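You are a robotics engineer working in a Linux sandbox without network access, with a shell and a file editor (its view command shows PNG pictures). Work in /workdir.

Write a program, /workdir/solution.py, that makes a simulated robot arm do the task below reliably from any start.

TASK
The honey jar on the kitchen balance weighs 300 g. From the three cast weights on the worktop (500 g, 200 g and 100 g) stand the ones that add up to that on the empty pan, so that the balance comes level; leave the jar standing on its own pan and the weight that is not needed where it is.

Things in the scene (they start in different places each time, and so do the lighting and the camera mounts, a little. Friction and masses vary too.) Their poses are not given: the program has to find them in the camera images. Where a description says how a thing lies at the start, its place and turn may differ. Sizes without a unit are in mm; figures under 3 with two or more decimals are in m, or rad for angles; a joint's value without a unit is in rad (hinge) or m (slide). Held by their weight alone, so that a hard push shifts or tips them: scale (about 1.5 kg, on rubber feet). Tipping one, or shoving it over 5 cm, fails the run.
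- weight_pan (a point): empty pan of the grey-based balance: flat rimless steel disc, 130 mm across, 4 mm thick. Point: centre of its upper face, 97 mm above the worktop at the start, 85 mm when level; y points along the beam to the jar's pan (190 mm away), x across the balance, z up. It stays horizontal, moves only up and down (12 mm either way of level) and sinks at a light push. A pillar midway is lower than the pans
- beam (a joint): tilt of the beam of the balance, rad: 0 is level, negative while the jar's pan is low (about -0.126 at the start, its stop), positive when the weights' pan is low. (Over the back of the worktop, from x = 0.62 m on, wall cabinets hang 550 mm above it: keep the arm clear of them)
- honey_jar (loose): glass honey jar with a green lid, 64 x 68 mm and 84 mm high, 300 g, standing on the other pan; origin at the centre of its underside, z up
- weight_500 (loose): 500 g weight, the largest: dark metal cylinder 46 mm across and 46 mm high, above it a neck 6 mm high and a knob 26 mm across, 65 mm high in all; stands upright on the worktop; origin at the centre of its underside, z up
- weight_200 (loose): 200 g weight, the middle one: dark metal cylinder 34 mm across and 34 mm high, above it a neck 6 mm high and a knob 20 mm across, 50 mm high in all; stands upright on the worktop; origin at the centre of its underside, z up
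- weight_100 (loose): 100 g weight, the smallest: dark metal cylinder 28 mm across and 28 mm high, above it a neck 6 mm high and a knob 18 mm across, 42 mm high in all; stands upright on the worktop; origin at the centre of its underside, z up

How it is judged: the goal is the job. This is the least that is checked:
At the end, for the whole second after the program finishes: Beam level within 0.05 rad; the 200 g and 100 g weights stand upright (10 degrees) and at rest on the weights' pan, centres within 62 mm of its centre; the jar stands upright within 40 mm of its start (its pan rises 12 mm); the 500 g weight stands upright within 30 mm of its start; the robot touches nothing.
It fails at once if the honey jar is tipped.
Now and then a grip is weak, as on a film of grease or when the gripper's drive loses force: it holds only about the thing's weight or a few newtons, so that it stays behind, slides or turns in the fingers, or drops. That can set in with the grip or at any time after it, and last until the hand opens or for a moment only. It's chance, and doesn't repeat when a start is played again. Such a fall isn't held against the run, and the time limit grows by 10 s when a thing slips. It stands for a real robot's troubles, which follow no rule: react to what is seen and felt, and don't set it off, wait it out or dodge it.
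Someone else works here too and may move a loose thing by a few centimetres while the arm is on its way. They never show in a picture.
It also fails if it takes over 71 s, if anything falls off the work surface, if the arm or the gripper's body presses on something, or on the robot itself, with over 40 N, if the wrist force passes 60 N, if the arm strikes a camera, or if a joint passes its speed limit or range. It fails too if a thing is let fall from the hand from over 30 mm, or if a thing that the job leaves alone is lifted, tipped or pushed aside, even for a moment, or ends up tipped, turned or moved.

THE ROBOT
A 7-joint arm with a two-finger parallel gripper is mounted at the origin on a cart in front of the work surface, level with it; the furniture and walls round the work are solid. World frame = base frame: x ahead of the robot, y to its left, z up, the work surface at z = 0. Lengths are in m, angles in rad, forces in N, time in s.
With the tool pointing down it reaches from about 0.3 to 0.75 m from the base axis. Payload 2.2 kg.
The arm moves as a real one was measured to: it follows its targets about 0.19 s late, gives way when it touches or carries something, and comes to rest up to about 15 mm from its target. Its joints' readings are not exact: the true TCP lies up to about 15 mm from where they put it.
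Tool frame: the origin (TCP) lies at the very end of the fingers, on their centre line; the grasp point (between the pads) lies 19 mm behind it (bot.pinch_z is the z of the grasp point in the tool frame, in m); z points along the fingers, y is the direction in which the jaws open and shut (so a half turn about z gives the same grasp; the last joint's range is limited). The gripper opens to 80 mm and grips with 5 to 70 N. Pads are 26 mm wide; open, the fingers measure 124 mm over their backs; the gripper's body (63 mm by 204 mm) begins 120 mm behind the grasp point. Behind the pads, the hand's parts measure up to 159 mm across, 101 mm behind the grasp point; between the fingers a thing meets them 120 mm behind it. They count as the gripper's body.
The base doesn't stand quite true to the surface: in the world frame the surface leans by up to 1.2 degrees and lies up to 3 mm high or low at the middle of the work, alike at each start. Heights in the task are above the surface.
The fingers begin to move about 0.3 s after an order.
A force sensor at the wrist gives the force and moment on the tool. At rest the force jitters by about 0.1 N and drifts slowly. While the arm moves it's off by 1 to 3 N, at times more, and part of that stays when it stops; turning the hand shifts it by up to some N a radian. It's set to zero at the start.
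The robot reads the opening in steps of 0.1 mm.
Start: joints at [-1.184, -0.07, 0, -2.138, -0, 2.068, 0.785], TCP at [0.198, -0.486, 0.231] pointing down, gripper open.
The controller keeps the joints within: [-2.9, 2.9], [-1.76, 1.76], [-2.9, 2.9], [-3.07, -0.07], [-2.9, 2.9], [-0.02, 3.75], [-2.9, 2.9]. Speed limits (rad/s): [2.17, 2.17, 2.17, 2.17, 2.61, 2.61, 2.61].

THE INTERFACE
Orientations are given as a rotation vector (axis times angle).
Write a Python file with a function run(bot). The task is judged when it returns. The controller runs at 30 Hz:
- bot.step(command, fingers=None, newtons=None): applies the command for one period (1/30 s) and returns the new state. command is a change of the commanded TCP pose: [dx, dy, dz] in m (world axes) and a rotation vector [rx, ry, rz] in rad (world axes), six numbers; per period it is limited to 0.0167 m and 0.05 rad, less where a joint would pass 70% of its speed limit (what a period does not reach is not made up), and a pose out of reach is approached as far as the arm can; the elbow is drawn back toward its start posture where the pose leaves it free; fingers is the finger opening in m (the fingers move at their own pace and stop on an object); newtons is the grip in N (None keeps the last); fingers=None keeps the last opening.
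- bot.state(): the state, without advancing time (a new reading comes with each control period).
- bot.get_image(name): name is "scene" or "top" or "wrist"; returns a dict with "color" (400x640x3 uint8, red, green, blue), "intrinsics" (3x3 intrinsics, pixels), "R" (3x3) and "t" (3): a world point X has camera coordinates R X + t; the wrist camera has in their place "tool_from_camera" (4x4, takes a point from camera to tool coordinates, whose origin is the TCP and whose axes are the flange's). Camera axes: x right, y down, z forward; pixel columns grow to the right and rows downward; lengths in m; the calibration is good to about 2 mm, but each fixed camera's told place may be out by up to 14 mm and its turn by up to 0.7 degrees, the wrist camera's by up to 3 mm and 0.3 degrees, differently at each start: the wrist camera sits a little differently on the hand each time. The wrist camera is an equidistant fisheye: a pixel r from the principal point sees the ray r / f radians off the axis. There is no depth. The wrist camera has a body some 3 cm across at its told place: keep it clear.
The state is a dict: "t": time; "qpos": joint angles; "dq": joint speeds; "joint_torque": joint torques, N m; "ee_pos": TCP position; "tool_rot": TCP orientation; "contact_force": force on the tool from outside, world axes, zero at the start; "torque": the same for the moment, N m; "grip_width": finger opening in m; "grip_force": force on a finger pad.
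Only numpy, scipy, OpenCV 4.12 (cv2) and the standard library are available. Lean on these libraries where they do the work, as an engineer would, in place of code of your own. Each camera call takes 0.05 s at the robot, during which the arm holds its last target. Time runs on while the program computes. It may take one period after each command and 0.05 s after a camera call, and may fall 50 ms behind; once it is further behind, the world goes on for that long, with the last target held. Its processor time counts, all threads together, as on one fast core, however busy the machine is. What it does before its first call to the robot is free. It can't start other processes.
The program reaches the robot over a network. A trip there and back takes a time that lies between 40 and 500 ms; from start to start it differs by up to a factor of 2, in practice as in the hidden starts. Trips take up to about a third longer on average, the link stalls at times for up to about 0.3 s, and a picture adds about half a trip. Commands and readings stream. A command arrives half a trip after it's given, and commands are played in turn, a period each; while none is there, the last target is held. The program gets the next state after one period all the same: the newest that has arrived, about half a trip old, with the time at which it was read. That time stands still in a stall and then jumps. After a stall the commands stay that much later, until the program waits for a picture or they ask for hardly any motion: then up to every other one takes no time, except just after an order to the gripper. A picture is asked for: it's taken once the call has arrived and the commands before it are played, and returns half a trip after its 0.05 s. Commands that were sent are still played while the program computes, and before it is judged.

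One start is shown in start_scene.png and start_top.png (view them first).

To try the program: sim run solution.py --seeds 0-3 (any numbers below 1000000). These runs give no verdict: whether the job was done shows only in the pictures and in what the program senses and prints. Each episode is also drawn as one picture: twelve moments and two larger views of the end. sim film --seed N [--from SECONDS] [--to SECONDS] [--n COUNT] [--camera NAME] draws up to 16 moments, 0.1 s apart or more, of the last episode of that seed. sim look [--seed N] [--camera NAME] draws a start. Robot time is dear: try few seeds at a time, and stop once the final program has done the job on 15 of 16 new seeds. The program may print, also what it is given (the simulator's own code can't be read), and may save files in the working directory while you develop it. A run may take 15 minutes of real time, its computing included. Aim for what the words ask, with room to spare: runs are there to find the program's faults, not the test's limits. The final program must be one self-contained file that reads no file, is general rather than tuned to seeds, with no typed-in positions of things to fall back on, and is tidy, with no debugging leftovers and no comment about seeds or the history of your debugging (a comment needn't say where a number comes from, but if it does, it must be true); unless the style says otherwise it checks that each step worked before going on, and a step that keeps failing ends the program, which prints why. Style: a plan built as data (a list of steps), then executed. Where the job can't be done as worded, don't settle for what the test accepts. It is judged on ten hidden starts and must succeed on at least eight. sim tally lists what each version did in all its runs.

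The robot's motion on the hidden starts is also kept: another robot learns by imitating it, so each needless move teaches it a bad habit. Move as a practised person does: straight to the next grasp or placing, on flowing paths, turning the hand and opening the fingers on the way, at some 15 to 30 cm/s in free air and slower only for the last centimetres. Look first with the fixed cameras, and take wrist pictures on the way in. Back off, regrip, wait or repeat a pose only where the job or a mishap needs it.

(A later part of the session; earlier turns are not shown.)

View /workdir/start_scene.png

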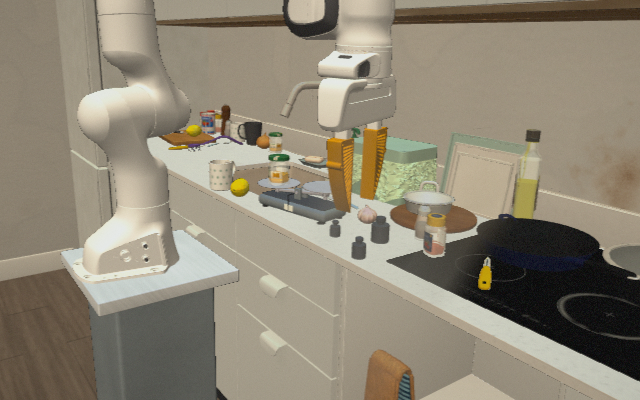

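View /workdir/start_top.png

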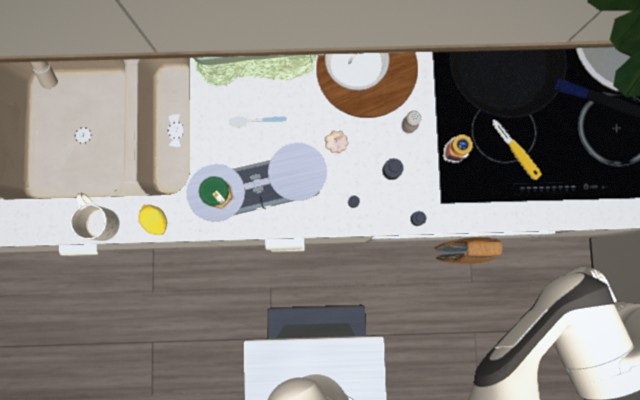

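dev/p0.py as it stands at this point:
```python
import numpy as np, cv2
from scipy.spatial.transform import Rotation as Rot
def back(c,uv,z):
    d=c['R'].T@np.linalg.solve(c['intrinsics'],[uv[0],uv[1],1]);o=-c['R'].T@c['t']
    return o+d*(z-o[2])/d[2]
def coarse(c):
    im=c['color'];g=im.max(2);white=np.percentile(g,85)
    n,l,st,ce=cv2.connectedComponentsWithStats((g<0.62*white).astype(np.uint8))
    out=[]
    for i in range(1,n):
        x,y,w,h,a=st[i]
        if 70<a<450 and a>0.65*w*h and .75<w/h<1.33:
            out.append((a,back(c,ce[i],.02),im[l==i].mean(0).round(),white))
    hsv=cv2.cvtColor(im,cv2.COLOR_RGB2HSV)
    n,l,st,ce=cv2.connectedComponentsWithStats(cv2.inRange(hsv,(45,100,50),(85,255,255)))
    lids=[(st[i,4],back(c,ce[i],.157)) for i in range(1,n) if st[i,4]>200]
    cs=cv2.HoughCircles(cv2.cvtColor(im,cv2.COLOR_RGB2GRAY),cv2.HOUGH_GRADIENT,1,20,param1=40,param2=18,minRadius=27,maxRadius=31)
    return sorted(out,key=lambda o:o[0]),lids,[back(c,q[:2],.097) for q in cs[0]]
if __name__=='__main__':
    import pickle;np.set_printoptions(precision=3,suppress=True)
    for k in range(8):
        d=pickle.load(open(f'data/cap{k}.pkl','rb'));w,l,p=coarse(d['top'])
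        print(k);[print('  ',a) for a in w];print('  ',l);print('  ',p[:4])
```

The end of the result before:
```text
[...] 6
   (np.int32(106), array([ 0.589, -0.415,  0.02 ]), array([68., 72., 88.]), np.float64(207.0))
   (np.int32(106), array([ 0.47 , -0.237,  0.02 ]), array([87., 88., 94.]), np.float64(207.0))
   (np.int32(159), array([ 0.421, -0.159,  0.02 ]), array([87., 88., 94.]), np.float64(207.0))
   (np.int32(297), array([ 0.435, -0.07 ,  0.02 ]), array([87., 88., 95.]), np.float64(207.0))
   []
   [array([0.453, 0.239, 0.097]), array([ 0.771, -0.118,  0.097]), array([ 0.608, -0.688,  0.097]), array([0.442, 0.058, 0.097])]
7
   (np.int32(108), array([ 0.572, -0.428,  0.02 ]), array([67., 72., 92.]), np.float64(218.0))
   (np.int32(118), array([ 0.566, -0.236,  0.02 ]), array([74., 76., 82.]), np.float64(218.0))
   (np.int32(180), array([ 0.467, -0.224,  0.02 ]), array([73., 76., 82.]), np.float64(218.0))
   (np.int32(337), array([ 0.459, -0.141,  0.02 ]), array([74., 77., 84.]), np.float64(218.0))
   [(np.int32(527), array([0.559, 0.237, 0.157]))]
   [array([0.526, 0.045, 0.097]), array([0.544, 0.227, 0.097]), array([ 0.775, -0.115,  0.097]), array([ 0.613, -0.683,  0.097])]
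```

```bash
cd /workdir; cat > dev/ex1.py <<'E'
import numpy as np, cv2, pickle, os
from scipy.spatial.transform import Rotation as Rot
exec(open('/workdir/dev/p0.py').read().split("if __name__")[0]) if False else None
E
python3 - <<'E'
src=open('/workdir/dev/p0.py').read().split("if __name__")[0]
src+='''
import pickle
def run(bot):
    log=[];pics=[]
    top=bot.get_image('top')
    w,l,p=coarse(top)
    w=[a[1] for a in w if a[1][1]>-.3]
    pan=[q for q in p if abs(q[1]-.03)<.06][0]
    s=bot.state()
    cur=np.r_[s['ee_pos'],0.];R0=Rot.from_rotvec(s['tool_rot'])
    f=[None,None]
    def step(d):
        cur[:]+=d
        s=bot.step([*d[:3],0,0,d[3]],f[0],f[1]);log.append((cur.copy(),f[0],s));return s
    def pic(tag,name='wrist'):
        s0=bot.state();im=bot.get_image(name);pics.append((tag,len(log),s0,bot.state(),im))
    def go(p,T,snaps=()):
        a=cur.copy();n=int(T*30)
        for i in range(1,n+1):
            u=i/n;step(a+(np.array(p)-a)*(10*u**3-15*u**4+6*u**5)-cur)
            if i in [int(q*n) for q in snaps]:pic('mov')
    def wait(T):
        for i in range(int(T*30)):step(np.zeros(4))
    yaw=1.0
    go([*w[1][:2],.16,yaw],2.2,(.7,));wait(1);pic('still')
    go([*w[1][:2],.09,yaw],1,(.5,));wait(1);pic('still');pic('s','scene')
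    go([*w[0][:2],.09,yaw],1,(.5,));wait(1);pic('still')
    f[0]=.05;wait(1);pic('still');f[0]=0.;wait(1.3);pic('still');f[0]=.08
    go([*w[0][:2],.17,yaw],1,(.5,));wait(1);pic('still')
    go([*pan[:2],.17,yaw],1.5,(.5,));wait(1);pic('still');pic('t','top')
    go([*pan[:2],.17,2.2],1.5,(.5,));wait(1);pic('still')
    go([*w[1][:2],.17,2.2],1.5,(.5,));wait(1);pic('still')
    go([*w[1][:2],.09,2.2],1);wait(1);pic('still')
    pickle.dump((top,log,pics,w,pan),open('/workdir/data/ex_%d.pkl'%int(pan[0]*1000),'wb'))
    print(pan,w)
'''
open('/workdir/dev/ex1.py','w').write(src)
E
sim run dev/ex1.py --seeds 1-2; ls data
```

```text
seed 1: ran (24.9 s, 0.05 s of it while the program computed)
  peaks (forces smoothed over 0.04 s; joint_speed as a share of its limit): {'wrist_N': 2.77, 'joint_speed': 0.52}
  printed:
    [0.50009399 0.02332228 0.097     ] [array([ 0.41253995, -0.24877132,  0.02      ]), array([ 0.52745726, -0.15002433,  0.02      ]), array([ 0.43153741, -0.11966915,  0.02      ])]
seed 2: ran (26.06 s)
  peaks (forces smoothed over 0.04 s; joint_speed as a share of its limit): {'wrist_N': 2.7, 'joint_speed': 0.52}; upsets: ['weight_200 was moved 19 mm at 1.9 s']
  printed:
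    [0.50870862 0.01214124 0.097     ] [array([ 0.50370041, -0.20574606,  0.02      ]), array([ 0.44991328, -0.10175829,  0.02      ]), array([ 0.43604561, -0.23973085,  0.02      ])]
seed 1 drawn, picture: /workdir/pics/film_10_1.png
seed 2 drawn, picture: /workdir/pics/film_10_2.png
2 run
cap0.pkl
cap1.pkl
cap2.pkl
cap3.pkl
cap4.pkl
cap5.pkl
cap6.pkl
cap7.pkl
ex_500.pkl
ex_508.pkl
```

```bash
cd /workdir; python3 -c "import matplotlib; print(matplotlib.__version__)"; cat > dev/a1.py <<'E'
import pickle,cv2,numpy as np
from scipy.spatial.transform import Rotation as Rot
np.set_printoptions(precision=1,suppress=True,linewidth=200)
for f in ('500','508'):
    top,log,pics,w,pan=pickle.load(open(f'data/ex_{f}.pkl','rb'))
    R0=Rot.from_rotvec(log[0][2]['tool_rot'])
    for i,(c,g,s) in enumerate(log):
        if i%6==0 and (f=='500'):
            e=(Rot.from_rotvec(s['tool_rot'])*(Rot.from_rotvec([0,0,c[3]])*R0).inv()).as_rotvec()
            print(i,round(s['t'],2),c[:3]*1e3,(s['ee_pos']-c[:3])*1e3,np.degrees(e),s['contact_force'],g,round(s['grip_width'],4),round(s['grip_force'],1))
    for p in pics: print(p[0],p[1],p[2]['t'],p[3]['t'],log[min(p[1],len(log)-1)][2]['t'],p[4].keys() if p is pics[0] else '')
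    L=[p[4]['color'][:,:,::-1] for p in pics]
    L+=[L[0]*0]*(-len(L)%3)
    cv2.imwrite(f'dev/w{f}.png',np.vstack([np.hstack(L[i:i+3]) for i in range(0,len(L),3)]))
E
python3 dev/a1.py
```

View /workdir/dev/w500.png

```text
0 0.13 [ 197.9 -485.8  229.7] [-0. -0. -0.] [ 0. -0. -0.] [-0.  0. -0.] None 0.0805 0.0
6 0.33 [ 201.2 -482.4  229. ] [-3.3 -3.4  0.7] [ 0.  -0.  -0.6] [ 0.  -0.1 -0.1] None 0.0805 0.0
12 0.53 [ 216.2 -467.1  225.9] [-17.2 -17.6   3.2] [ 0.1  0.  -3. ] [-1.1  0.2  0.6] None 0.0805 0.0
18 0.73 [ 246.5 -436.3  219.5] [-34.8 -37.6   4.6] [ 0.6  0.4 -6.5] [-1.1 -0.2 -1.3] None 0.0805 0.0
24 0.93 [ 290.6 -391.3  210.1] [-49.7 -55.5   6.6] [ 1.   1.  -9.6] [-1.4 -0.6 -0.4] None 0.0805 0.0
30 1.13 [ 344.  -336.9  198.8] [-59.4 -67.3   9.6] [  0.7   1.4 -11.5] [-1.6 -0.1 -0.4] None 0.0805 0.0
36 1.33 [ 399.8 -280.1  187. ] [-62.  -68.7  11.3] [  0.3   1.4 -12.2] [1.1 0.  1. ] None 0.0805 0.0
42 1.53 [ 450.7 -228.2  176.2] [-60.3 -60.6  13.3] [ -0.3   1.2 -11.4] [-0.4  1.2  0.3] None 0.0805 0.0
48 1.87 [ 490.7 -187.5  167.8] [-30.7 -15.    5.6] [-0.1  0.6 -5.4] [1.6 3.  2. ] None 0.0805 0.0
54 2.07 [ 515.8 -161.9  162.5] [-38.8 -25.4   6.6] [ 0.4  0.5 -6.4] [-0.7 -0.3 -0. ] None 0.0805 0.0
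60 2.27 [ 526.2 -151.3  160.3] [-24.5 -11.7   4.2] [ 0.4  0.4 -3.8] [1.5 0.9 0.6] None 0.0805 0.0
66 2.47 [ 527.5 -150.   160. ] [-10.2   4.1   0.2] [ 0.6  0.5 -1.4] [ 0.7  0.7 -0.2] None 0.0805 0.0
72 2.67 [ 527.5 -150.   160. ] [-6.2  6.3 -1.2] [ 0.7  0.5 -1. ] [0.3 0.7 0.2] None 0.0805 0.0
78 2.87 [ 527.5 -150.   160. ] [-6.2  4.1 -1. ] [ 0.6  0.5 -1.1] [ 0.1  0.8 -0. ] None 0.0805 0.0
84 3.07 [ 527.5 -150.   160. ] [-6.1  3.9 -1.1] [ 0.6  0.5 -1. ] [-0.   0.6  0.1] None 0.0805 0.0
90 3.27 [ 527.5 -150.   160. ] [-6.1  3.9 -1.2] [ 0.5  0.5 -1. ] [ 0.1  0.7 -0. ] None 0.0805 0.0
96 3.59 [ 527.5 -150.   160. ] [-6.2  3.3 -1.3] [ 0.4  0.6 -1. ] [ 0.3  0.8 -0.1] None 0.0805 0.0
102 3.79 [ 527.5 -150.   153.9] [-6.2  3.3  4.7] [ 0.4  0.6 -0.9] [ 0.3  1.  -0.2] None 0.0805 0.0
108 3.99 [ 527.5 -150.   133.6] [-5.6  3.  22.9] [ 0.4  0.6 -1. ] [-0.5  0.7  0.5] None 0.0805 0.0
114 4.32 [ 527.5 -150.   108.3] [-2.9  3.8 20.5] [ 0.8  0.6 -0.9] [ 0.7  0.4 -0.9] None 0.0805 0.0
120 4.52 [ 527.5 -150.    92.5] [-2.   3.4 21.3] [ 0.9  0.5 -0.8] [0.8 0.7 0.6] None 0.0805 0.0
126 4.72 [ 527.5 -150.    90. ] [-2.7  3.6  6. ] [ 0.9  0.6 -0.7] [ 0.5  0.3 -0.5] None 0.0805 0.0
132 4.92 [ 527.5 -150.    90. ] [-2.8  3.6 -1. ] [ 1.   0.7 -0.7] [ 0.3  0.5 -0.3] None 0.0805 0.0
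138 5.12 [ 527.5 -150.    90. ] [-2.6  3.4 -1.1] [ 0.9  0.7 -0.7] [0.4 0.5 0.4] None 0.0805 0.0
144 5.32 [ 527.5 -150.    90. ] [-2.6  3.1 -1.2] [ 0.8  0.7 -0.7] [0.3 0.6 0.5] None 0.0805 0.0
150 5.52 [ 527.5 -150.    90. ] [-2.7  2.7 -1.3] [ 0.7  0.8 -0.7] [0.3 0.5 0.4] None 0.0805 0.0
156 5.97 [ 527.4 -150.1   90. ] [-2.8  2.3 -1.5] [ 0.5  0.8 -0.6] [-0.   0.6  0.3] None 0.0805 0.0
162 6.17 [ 517.5 -158.6   90. ] [ 7.1 10.6 -1.6] [ 0.5  0.8 -0.7] [-0.1  0.7  0.2] None 0.0805 0.0
168 6.38 [ 484.2 -187.2   90. ] [36.8 32.6 -3. ] [ 0.4  0.9 -0.7] [ 0.6  1.8 -0. ] None 0.0805 0.0
174 6.7 [ 442.6 -222.9   90. ] [34.7 22.5 -7.2] [-0.1  1.5 -0.6] [-1.9 -2.4  0.4] None 0.0805 0.0
180 6.9 [ 416.6 -245.3   90. ] [36.1 24.6 -5.6] [-0.2  1.5 -0.4] [ 0.9  1.  -0.5] None 0.0805 0.0
186 7.1 [ 412.5 -248.8   90. ] [ 9.4  2.2 -5.1] [-0.2  1.6 -0.5] [-1.1  0.1  0.3] None 0.0805 0.0
192 7.3 [ 412.5 -248.8   90. ] [-1.4 -4.6 -3.9] [-0.2  1.5 -0.5] [ 0.1  0.5 -0.2] None 0.0805 0.0
198 7.5 [ 412.5 -248.8   90. ] [-1.8 -4.3 -3.7] [-0.2  1.5 -0.5] [0.1 0.6 0.3] None 0.0805 0.0
204 7.7 [ 412.5 -248.8   90. ] [-1.8 -4.2 -3.7] [-0.2  1.5 -0.5] [0.3 0.5 0.1] None 0.0805 0.0
210 7.9 [ 412.5 -248.8   90. ] [-1.8 -4.3 -3.7] [-0.2  1.5 -0.5] [0.2 0.5 0.1] None 0.0805 0.0
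216 8.23 [ 412.5 -248.8   90. ] [-1.8 -4.3 -3.7] [-0.2  1.5 -0.5] [0.3 0.6 0.1] 0.05 0.0805 0.0
222 8.43 [ 412.5 -248.8   90. ] [-1.8 -4.3 -3.7] [-0.2  1.5 -0.5] [0.3 0.6 0.1] 0.05 0.0805 0.0
228 8.63 [ 412.5 -248.8   90. ] [-1.7 -4.1 -3.7] [-0.2  1.5 -0.5] [0.1 0.5 0.3] 0.05 0.0757 0.0
234 8.83 [ 412.5 -248.8   90. ] [-1.6 -3.9 -3.7] [-0.2  1.5 -0.5] [0.2 0.5 0.3] 0.05 0.0565 0.0
240 9.03 [ 412.5 -248.8   90. ] [-1.5 -3.8 -3.7] [-0.2  1.5 -0.4] [0.3 0.4 0.1] 0.05 0.0501 0.0
246 9.36 [ 412.5 -248.8   90. ] [-1.4 -3.5 -3.7] [-0.2  1.5 -0.4] [0.1 0.5 0.1] 0.0 0.0499 0.0
252 9.56 [ 412.5 -248.8   90. ] [-1.3 -3.4 -3.7] [-0.2  1.5 -0.4] [0.3 0.5 0.3] 0.0 0.0499 0.0
258 9.76 [ 412.5 -248.8   90. ] [-1.2 -3.3 -3.7] [-0.2  1.5 -0.4] [0.2 0.5 0.3] 0.0 0.0453 0.0
264 9.96 [ 412.5 -248.8   90. ] [-1.1 -3.2 -3.7] [-0.2  1.5 -0.4] [0.  0.5 0.3] 0.0 0.026 0.0
270 10.16 [ 412.5 -248.8   90. ] [-1.1 -3.1 -3.7] [-0.2  1.5 -0.3] [0.2 0.4 0.2] 0.0 0.006 0.0
276 10.36 [ 412.5 -248.8   90. ] [-1.  -2.9 -3.7] [-0.2  1.5 -0.3] [0.2 0.5 0.1] 0.0 0.0005 0.0
282 10.56 [ 412.5 -248.8   90. ] [-1.  -2.9 -3.7] [-0.2  1.5 -0.3] [0.3 0.5 0.1] 0.0 0.0005 0.0
288 10.88 [ 412.5 -248.8   91.5] [-0.9 -2.7 -5.2] [-0.2  1.5 -0.3] [0.5 0.4 0.2] 0.08 0.0005 0.0
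294 11.08 [ 412.5 -248.8  106.8] [ -0.6  -2.8 -20.1] [-0.2  1.4 -0.3] [-0.   0.5  0.2] 0.08 0.0005 0.0
300 11.42 [ 412.5 -248.8  135. ] [  2.5  -4.4 -26.2] [-0.8  0.4 -0.3] [ 0.8  0.8 -0.9] 0.08 0.0278 0.0
306 11.62 [ 412.5 -248.8  160.3] [  2.2  -4.2 -32.7] [-1.   0.1 -0.3] [-0.7  0.4 -0.7] 0.08 0.0478 0.0
312 11.82 [ 412.5 -248.8  169.8] [  1.8  -4.1 -22.1] [-0.9  0.2 -0.4] [0.5 0.9 0.4] 0.08 0.0678 0.0
318 12.02 [ 412.5 -248.8  170. ] [ 2.4 -4.5 -6.6] [-1.1 -0.1 -0.4] [1.2 0.1 0.5] 0.08 0.0797 0.0
324 12.22 [ 412.5 -248.8  170. ] [ 2.  -4.1 -4.7] [-1.1 -0.1 -0.4] [0.5 0.5 0.2] 0.08 0.08 0.0
330 12.42 [ 412.5 -248.8  170. ] [ 1.9 -4.1 -4.8] [-1.1 -0.1 -0.4] [0.3 0.3 0.2] 0.08 0.08 0.0
336 12.62 [ 412.5 -248.8  170. ] [ 1.9 -4.1 -4.8] [-1.1 -0.1 -0.4] [0.3 0.5 0.3] 0.08 0.08 0.0
342 12.82 [ 412.5 -248.8  170. ] [ 1.9 -4.1 -4.7] [-1.1 -0.1 -0.4] [0.3 0.5 0.2] 0.08 0.08 0.0
348 13.14 [ 413.1 -247.1  170. ] [ 1.4 -5.7 -4.7] [-1.1 -0.1 -0.4] [0.2 0.5 0.3] 0.08 0.08 0.0
354 13.34 [ 419.2 -228.   170. ] [ -4.4 -24.   -4.7] [-1.1 -0.1 -0.3] [0.4 0.1 0. ] 0.08 0.08 0.0
360 13.54 [ 433.9 -182.4  170. ] [-13.1 -57.9  -5. ] [-0.8 -0.   0.4] [-0.6 -0.6  0.2] 0.08 0.08 0.0
366 13.74 [ 454.5 -118.4  170. ] [-17.4 -83.3  -5.8] [-0.6 -0.   0.6] [ 0.9 -1.4  0.7] 0.08 0.08 0.0
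372 14.07 [475.6 -52.8 170. ] [-11.3 -62.3  -4.9] [-0.7 -0.2  1.1] [-0.2 -0.4  0.3] 0.08 0.08 0.0
378 14.27 [491.5  -3.3 170. ] [-17.9 -68.3  -4.6] [-0.7 -0.3  0.7] [-0.2 -1.   0.4] 0.08 0.08 0.0
384 14.47 [499.1  20.2 170. ] [-12.  -33.8  -1.5] [-0.9 -0.8  0.9] [ 0.2  3.6 -0.1] 0.08 0.08 0.0
390 14.67 [500.1  23.3 170. ] [-4.1 -6.  -1.2] [-0.6 -1.   0.9] [0.7 1.5 0.2] 0.08 0.08 0.0
396 14.87 [500.1  23.3 170. ] [-1.  -1.3 -2.8] [-0.4 -0.9  0.7] [0.2 0.7 0.1] 0.08 0.08 0.0
402 15.07 [500.1  23.3 170. ] [-0.5 -2.5 -3.2] [-0.3 -0.8  0.5] [0.2 0.4 0.1] 0.08 0.08 0.0
408 15.27 [500.1  23.3 170. ] [-0.5 -2.3 -3. ] [-0.2 -0.8  0.5] [ 0.1  0.6 -0. ] 0.08 0.08 0.0
414 15.47 [500.1  23.3 170. ] [-0.5 -1.7 -2.9] [-0.1 -0.8  0.5] [ 0.3  0.3 -0. ] 0.08 0.08 0.0
420 15.93 [500.1  23.3 170. ] [-0.5 -1.2 -2.7] [-0.  -0.8  0.5] [-0.   0.6 -0.2] 0.08 0.08 0.0
426 16.12 [500.1  23.3 170. ] [-0.5 -1.1 -2.7] [ 0.  -0.8 -1.5] [-0.   0.4 -0.1] 0.08 0.08 0.0
432 16.32 [500.1  23.3 170. ] [-0.6 -0.1 -2.7] [ 0.1 -0.8 -9. ] [0.4 0.8 0.1] 0.08 0.08 0.0
438 16.52 [500.1  23.3 170. ] [-0.6  1.1 -2.7] [  0.3  -0.8 -16.7] [-0.1  0.5 -0.5] 0.08 0.08 0.0
444 16.85 [500.1  23.3 170. ] [-0.6  0.7 -2.6] [  0.4  -0.8 -13.4] [ 0.6  0.9 -0.4] 0.08 0.08 0.0
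450 17.05 [500.1  23.3 170. ] [-0.6  1.3 -2.6] [  0.5  -0.7 -18.5] [ 0.3  0.9 -0.1] 0.08 0.08 0.0
456 17.25 [500.1  23.3 170. ] [-0.6  1.5 -2.5] [  0.6  -0.7 -13.8] [-0.1  0.7 -0.5] 0.08 0.08 0.0
462 17.45 [500.1  23.3 170. ] [-0.5  1.5 -2.4] [ 0.6 -0.7 -6.4] [-0.   1.1  0.5] 0.08 0.08 0.0
468 17.65 [500.1  23.3 170. ] [-0.6  1.9 -2.4] [ 0.6 -0.7 -2.1] [-0.3  0.7 -0.1] 0.08 0.08 0.0
474 17.85 [500.1  23.3 170. ] [-0.6  2.3 -2.4] [ 0.7 -0.7 -1.2] [0.2 1.2 0.2] 0.08 0.08 0.0
480 18.05 [500.1  23.3 170. ] [-0.6  2.5 -2.4] [ 0.7 -0.7 -1.1] [-0.1  1.2  0.1] 0.08 0.08 0.0
486 18.25 [500.1  23.3 170. ] [-0.6  2.5 -2.4] [ 0.7 -0.7 -1.1] [0.  0.9 0.3] 0.08 0.08 0.0
492 18.45 [500.1  23.3 170. ] [-0.6  2.6 -2.4] [ 0.7 -0.7 -1.1] [-0.3  1.1  0.2] 0.08 0.08 0.0
498 18.77 [500.3  22.3 170. ] [-0.8  3.7 -2.4] [ 0.7 -0.7 -1.1] [-0.1  0.9  0.1] 0.08 0.08 0.0
504 18.98 [502.2  10.1 170. ] [-2.6 15.1 -2.4] [ 0.7 -0.7 -1.1] [-0.1  1.3  0.2] 0.08 0.08 0.0
510 19.18 [506.8 -18.9 170. ] [-5.9 35.7 -2.2] [ 0.7 -0.8 -1. ] [-0.8  1.   0.1] 0.08 0.08 0.0
516 19.38 [513.2 -59.7 170. ] [-8.1 52.8 -1.8] [ 0.7 -0.9 -0.9] [-0.2  1.   0.1] 0.08 0.08 0.0
522 19.71 [ 519.8 -101.5  170. ] [-6.7 40.8 -2.2] [ 0.6 -1.  -1.1] [-0.5  0.5  0.1] 0.08 0.08 0.0
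528 19.91 [ 524.8 -133.1  170. ] [-6.7 45.8 -1.7] [ 0.5 -1.1 -0.9] [0.1 1.9 0.2] 0.08 0.08 0.0
534 20.11 [ 527.1 -148.   170. ] [-4.3 23.2 -1.3] [ 0.3 -1.1 -1. ] [-0.5  0.6 -0.3] 0.08 0.08 0.0
540 20.31 [ 527.5 -150.   170. ] [-1.2  5.  -2.4] [ 0.2 -1.  -1. ] [ 0.   0.3 -0.5] 0.08 0.08 0.0
546 20.51 [ 527.5 -150.   170. ] [ 0.6  2.  -3. ] [ 0.1 -0.9 -0.9] [ 0.3  0.8 -0. ] 0.08 0.08 0.0
552 20.71 [ 527.5 -150.   170. ] [ 0.8  2.  -2.9] [ 0.1 -0.9 -0.9] [0.2 0.8 0.2] 0.08 0.08 0.0
558 20.91 [ 527.5 -150.   170. ] [ 0.8  1.9 -2.8] [ 0.1 -0.9 -0.9] [-0.1  0.6  0.1] 0.08 0.08 0.0
564 21.11 [ 527.5 -150.   170. ] [ 0.8  2.  -2.9] [ 0.1 -0.9 -0.9] [-0.   0.6  0.2] 0.08 0.08 0.0
570 21.43 [ 527.5 -150.   170. ] [ 0.8  2.1 -2.9] [ 0.2 -0.9 -0.9] [-0.1  0.8  0.3] 0.08 0.08 0.0
576 21.63 [ 527.5 -150.   163.1] [0.8 2.1 4.1] [ 0.2 -0.9 -0.9] [0.2 0.7 0.3] 0.08 0.08 0.0
582 21.83 [ 527.5 -150.   139.9] [-0.   2.3 24.5] [ 0.2 -0.6 -0.9] [0.1 1.  1.2] 0.08 0.08 0.0
588 22.03 [ 527.5 -150.   110.9] [-2.   2.3 37.7] [ 0.4  0.3 -0.9] [0.  1.1 0.5] 0.08 0.08 0.0
594 22.23 [ 527.5 -150.    92.8] [-2.2  1.5 25.8] [ 0.2  0.6 -0.9] [ 0.8  1.  -0.1] 0.08 0.08 0.0
600 22.43 [ 527.5 -150.    90. ] [-3.   1.2  4.2] [ 0.2  0.9 -0.8] [ 0.2  0.8 -0.6] 0.08 0.08 0.0
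606 22.63 [ 527.5 -150.    90. ] [-2.7  1.1 -2. ] [ 0.2  1.  -0.8] [-0.4  1.   0.2] 0.08 0.08 0.0
612 22.83 [ 527.5 -150.    90. ] [-2.3  1.  -1.9] [ 0.2  1.  -0.9] [-0.   1.1  0.2] 0.08 0.08 0.0
618 23.03 [ 527.5 -150.    90. ] [-2.3  1.2 -2. ] [ 0.2  0.9 -0.8] [-0.   1.2  0.2] 0.08 0.08 0.0
624 23.23 [ 527.5 -150.    90. ] [-2.2  1.3 -2. ] [ 0.3  0.9 -0.9] [0.1 1.2 0.4] 0.08 0.08 0.0
mov 46 1.6333 1.7667 1.8 dict_keys(['color', 'intrinsics', 'tool_from_camera'])
still 96 3.4333 3.5583 3.5917 
mov 111 4.0583 4.1833 4.2167 
still 156 5.6833 5.8167 5.975 
s 156 5.8167 5.9417 5.975 
mov 171 6.4417 6.5667 6.6 
still 216 8.0667 8.2 8.2333 
still 246 9.2 9.325 9.3583 
still 285 10.625 10.75 10.7833 
mov 300 11.25 11.3833 11.4167 
still 345 12.8833 13.0083 13.0417 
mov 367 13.7417 13.8667 13.9 
still 420 15.6333 15.7583 15.925 
t 420 15.7583 15.8917 15.925 
mov 442 16.625 16.75 16.7833 
still 495 18.5167 18.6417 18.675 
mov 517 19.375 19.5083 19.5417 
still 570 21.275 21.4 21.4333 
still 630 23.4 23.525 23.4 
mov 46 1.675 1.8583 1.8917 dict_keys(['color', 'intrinsics', 'tool_from_camera'])
still 96 3.525 3.7167 3.75 
mov 111 4.2167 4.4083 4.4417 
still 156 5.9083 6.0917 6.3083 
s 156 6.0917 6.275 6.3083 
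mov 171 6.775 6.9583 6.9917 
still 216 8.4583 8.6417 8.675 
still 246 9.6417 9.8333 9.8667 
still 285 11.1333 11.3167 11.35 
mov 300 11.8167 12.0 12.0333 
still 345 13.5 13.6917 13.725 
mov 367 14.425 14.6083 14.6417 
still 420 16.375 16.5583 16.775 
t 420 16.5583 16.7417 16.775 
mov 442 17.475 17.6583 17.6917 
still 495 19.425 19.6167 19.65 
mov 517 20.35 20.5333 20.5667 
still 570 22.3 22.4833 22.5167 
still 630 24.4833 24.7167 24.4833 
Traceback (most recent call last):
  File "<string>", line 1, in <module>
    import matplotlib; print(matplotlib.__version__)
    ^^^^^^^^^^^^^^^^^
ModuleNotFoundError: No module named 'matplotlib'
```

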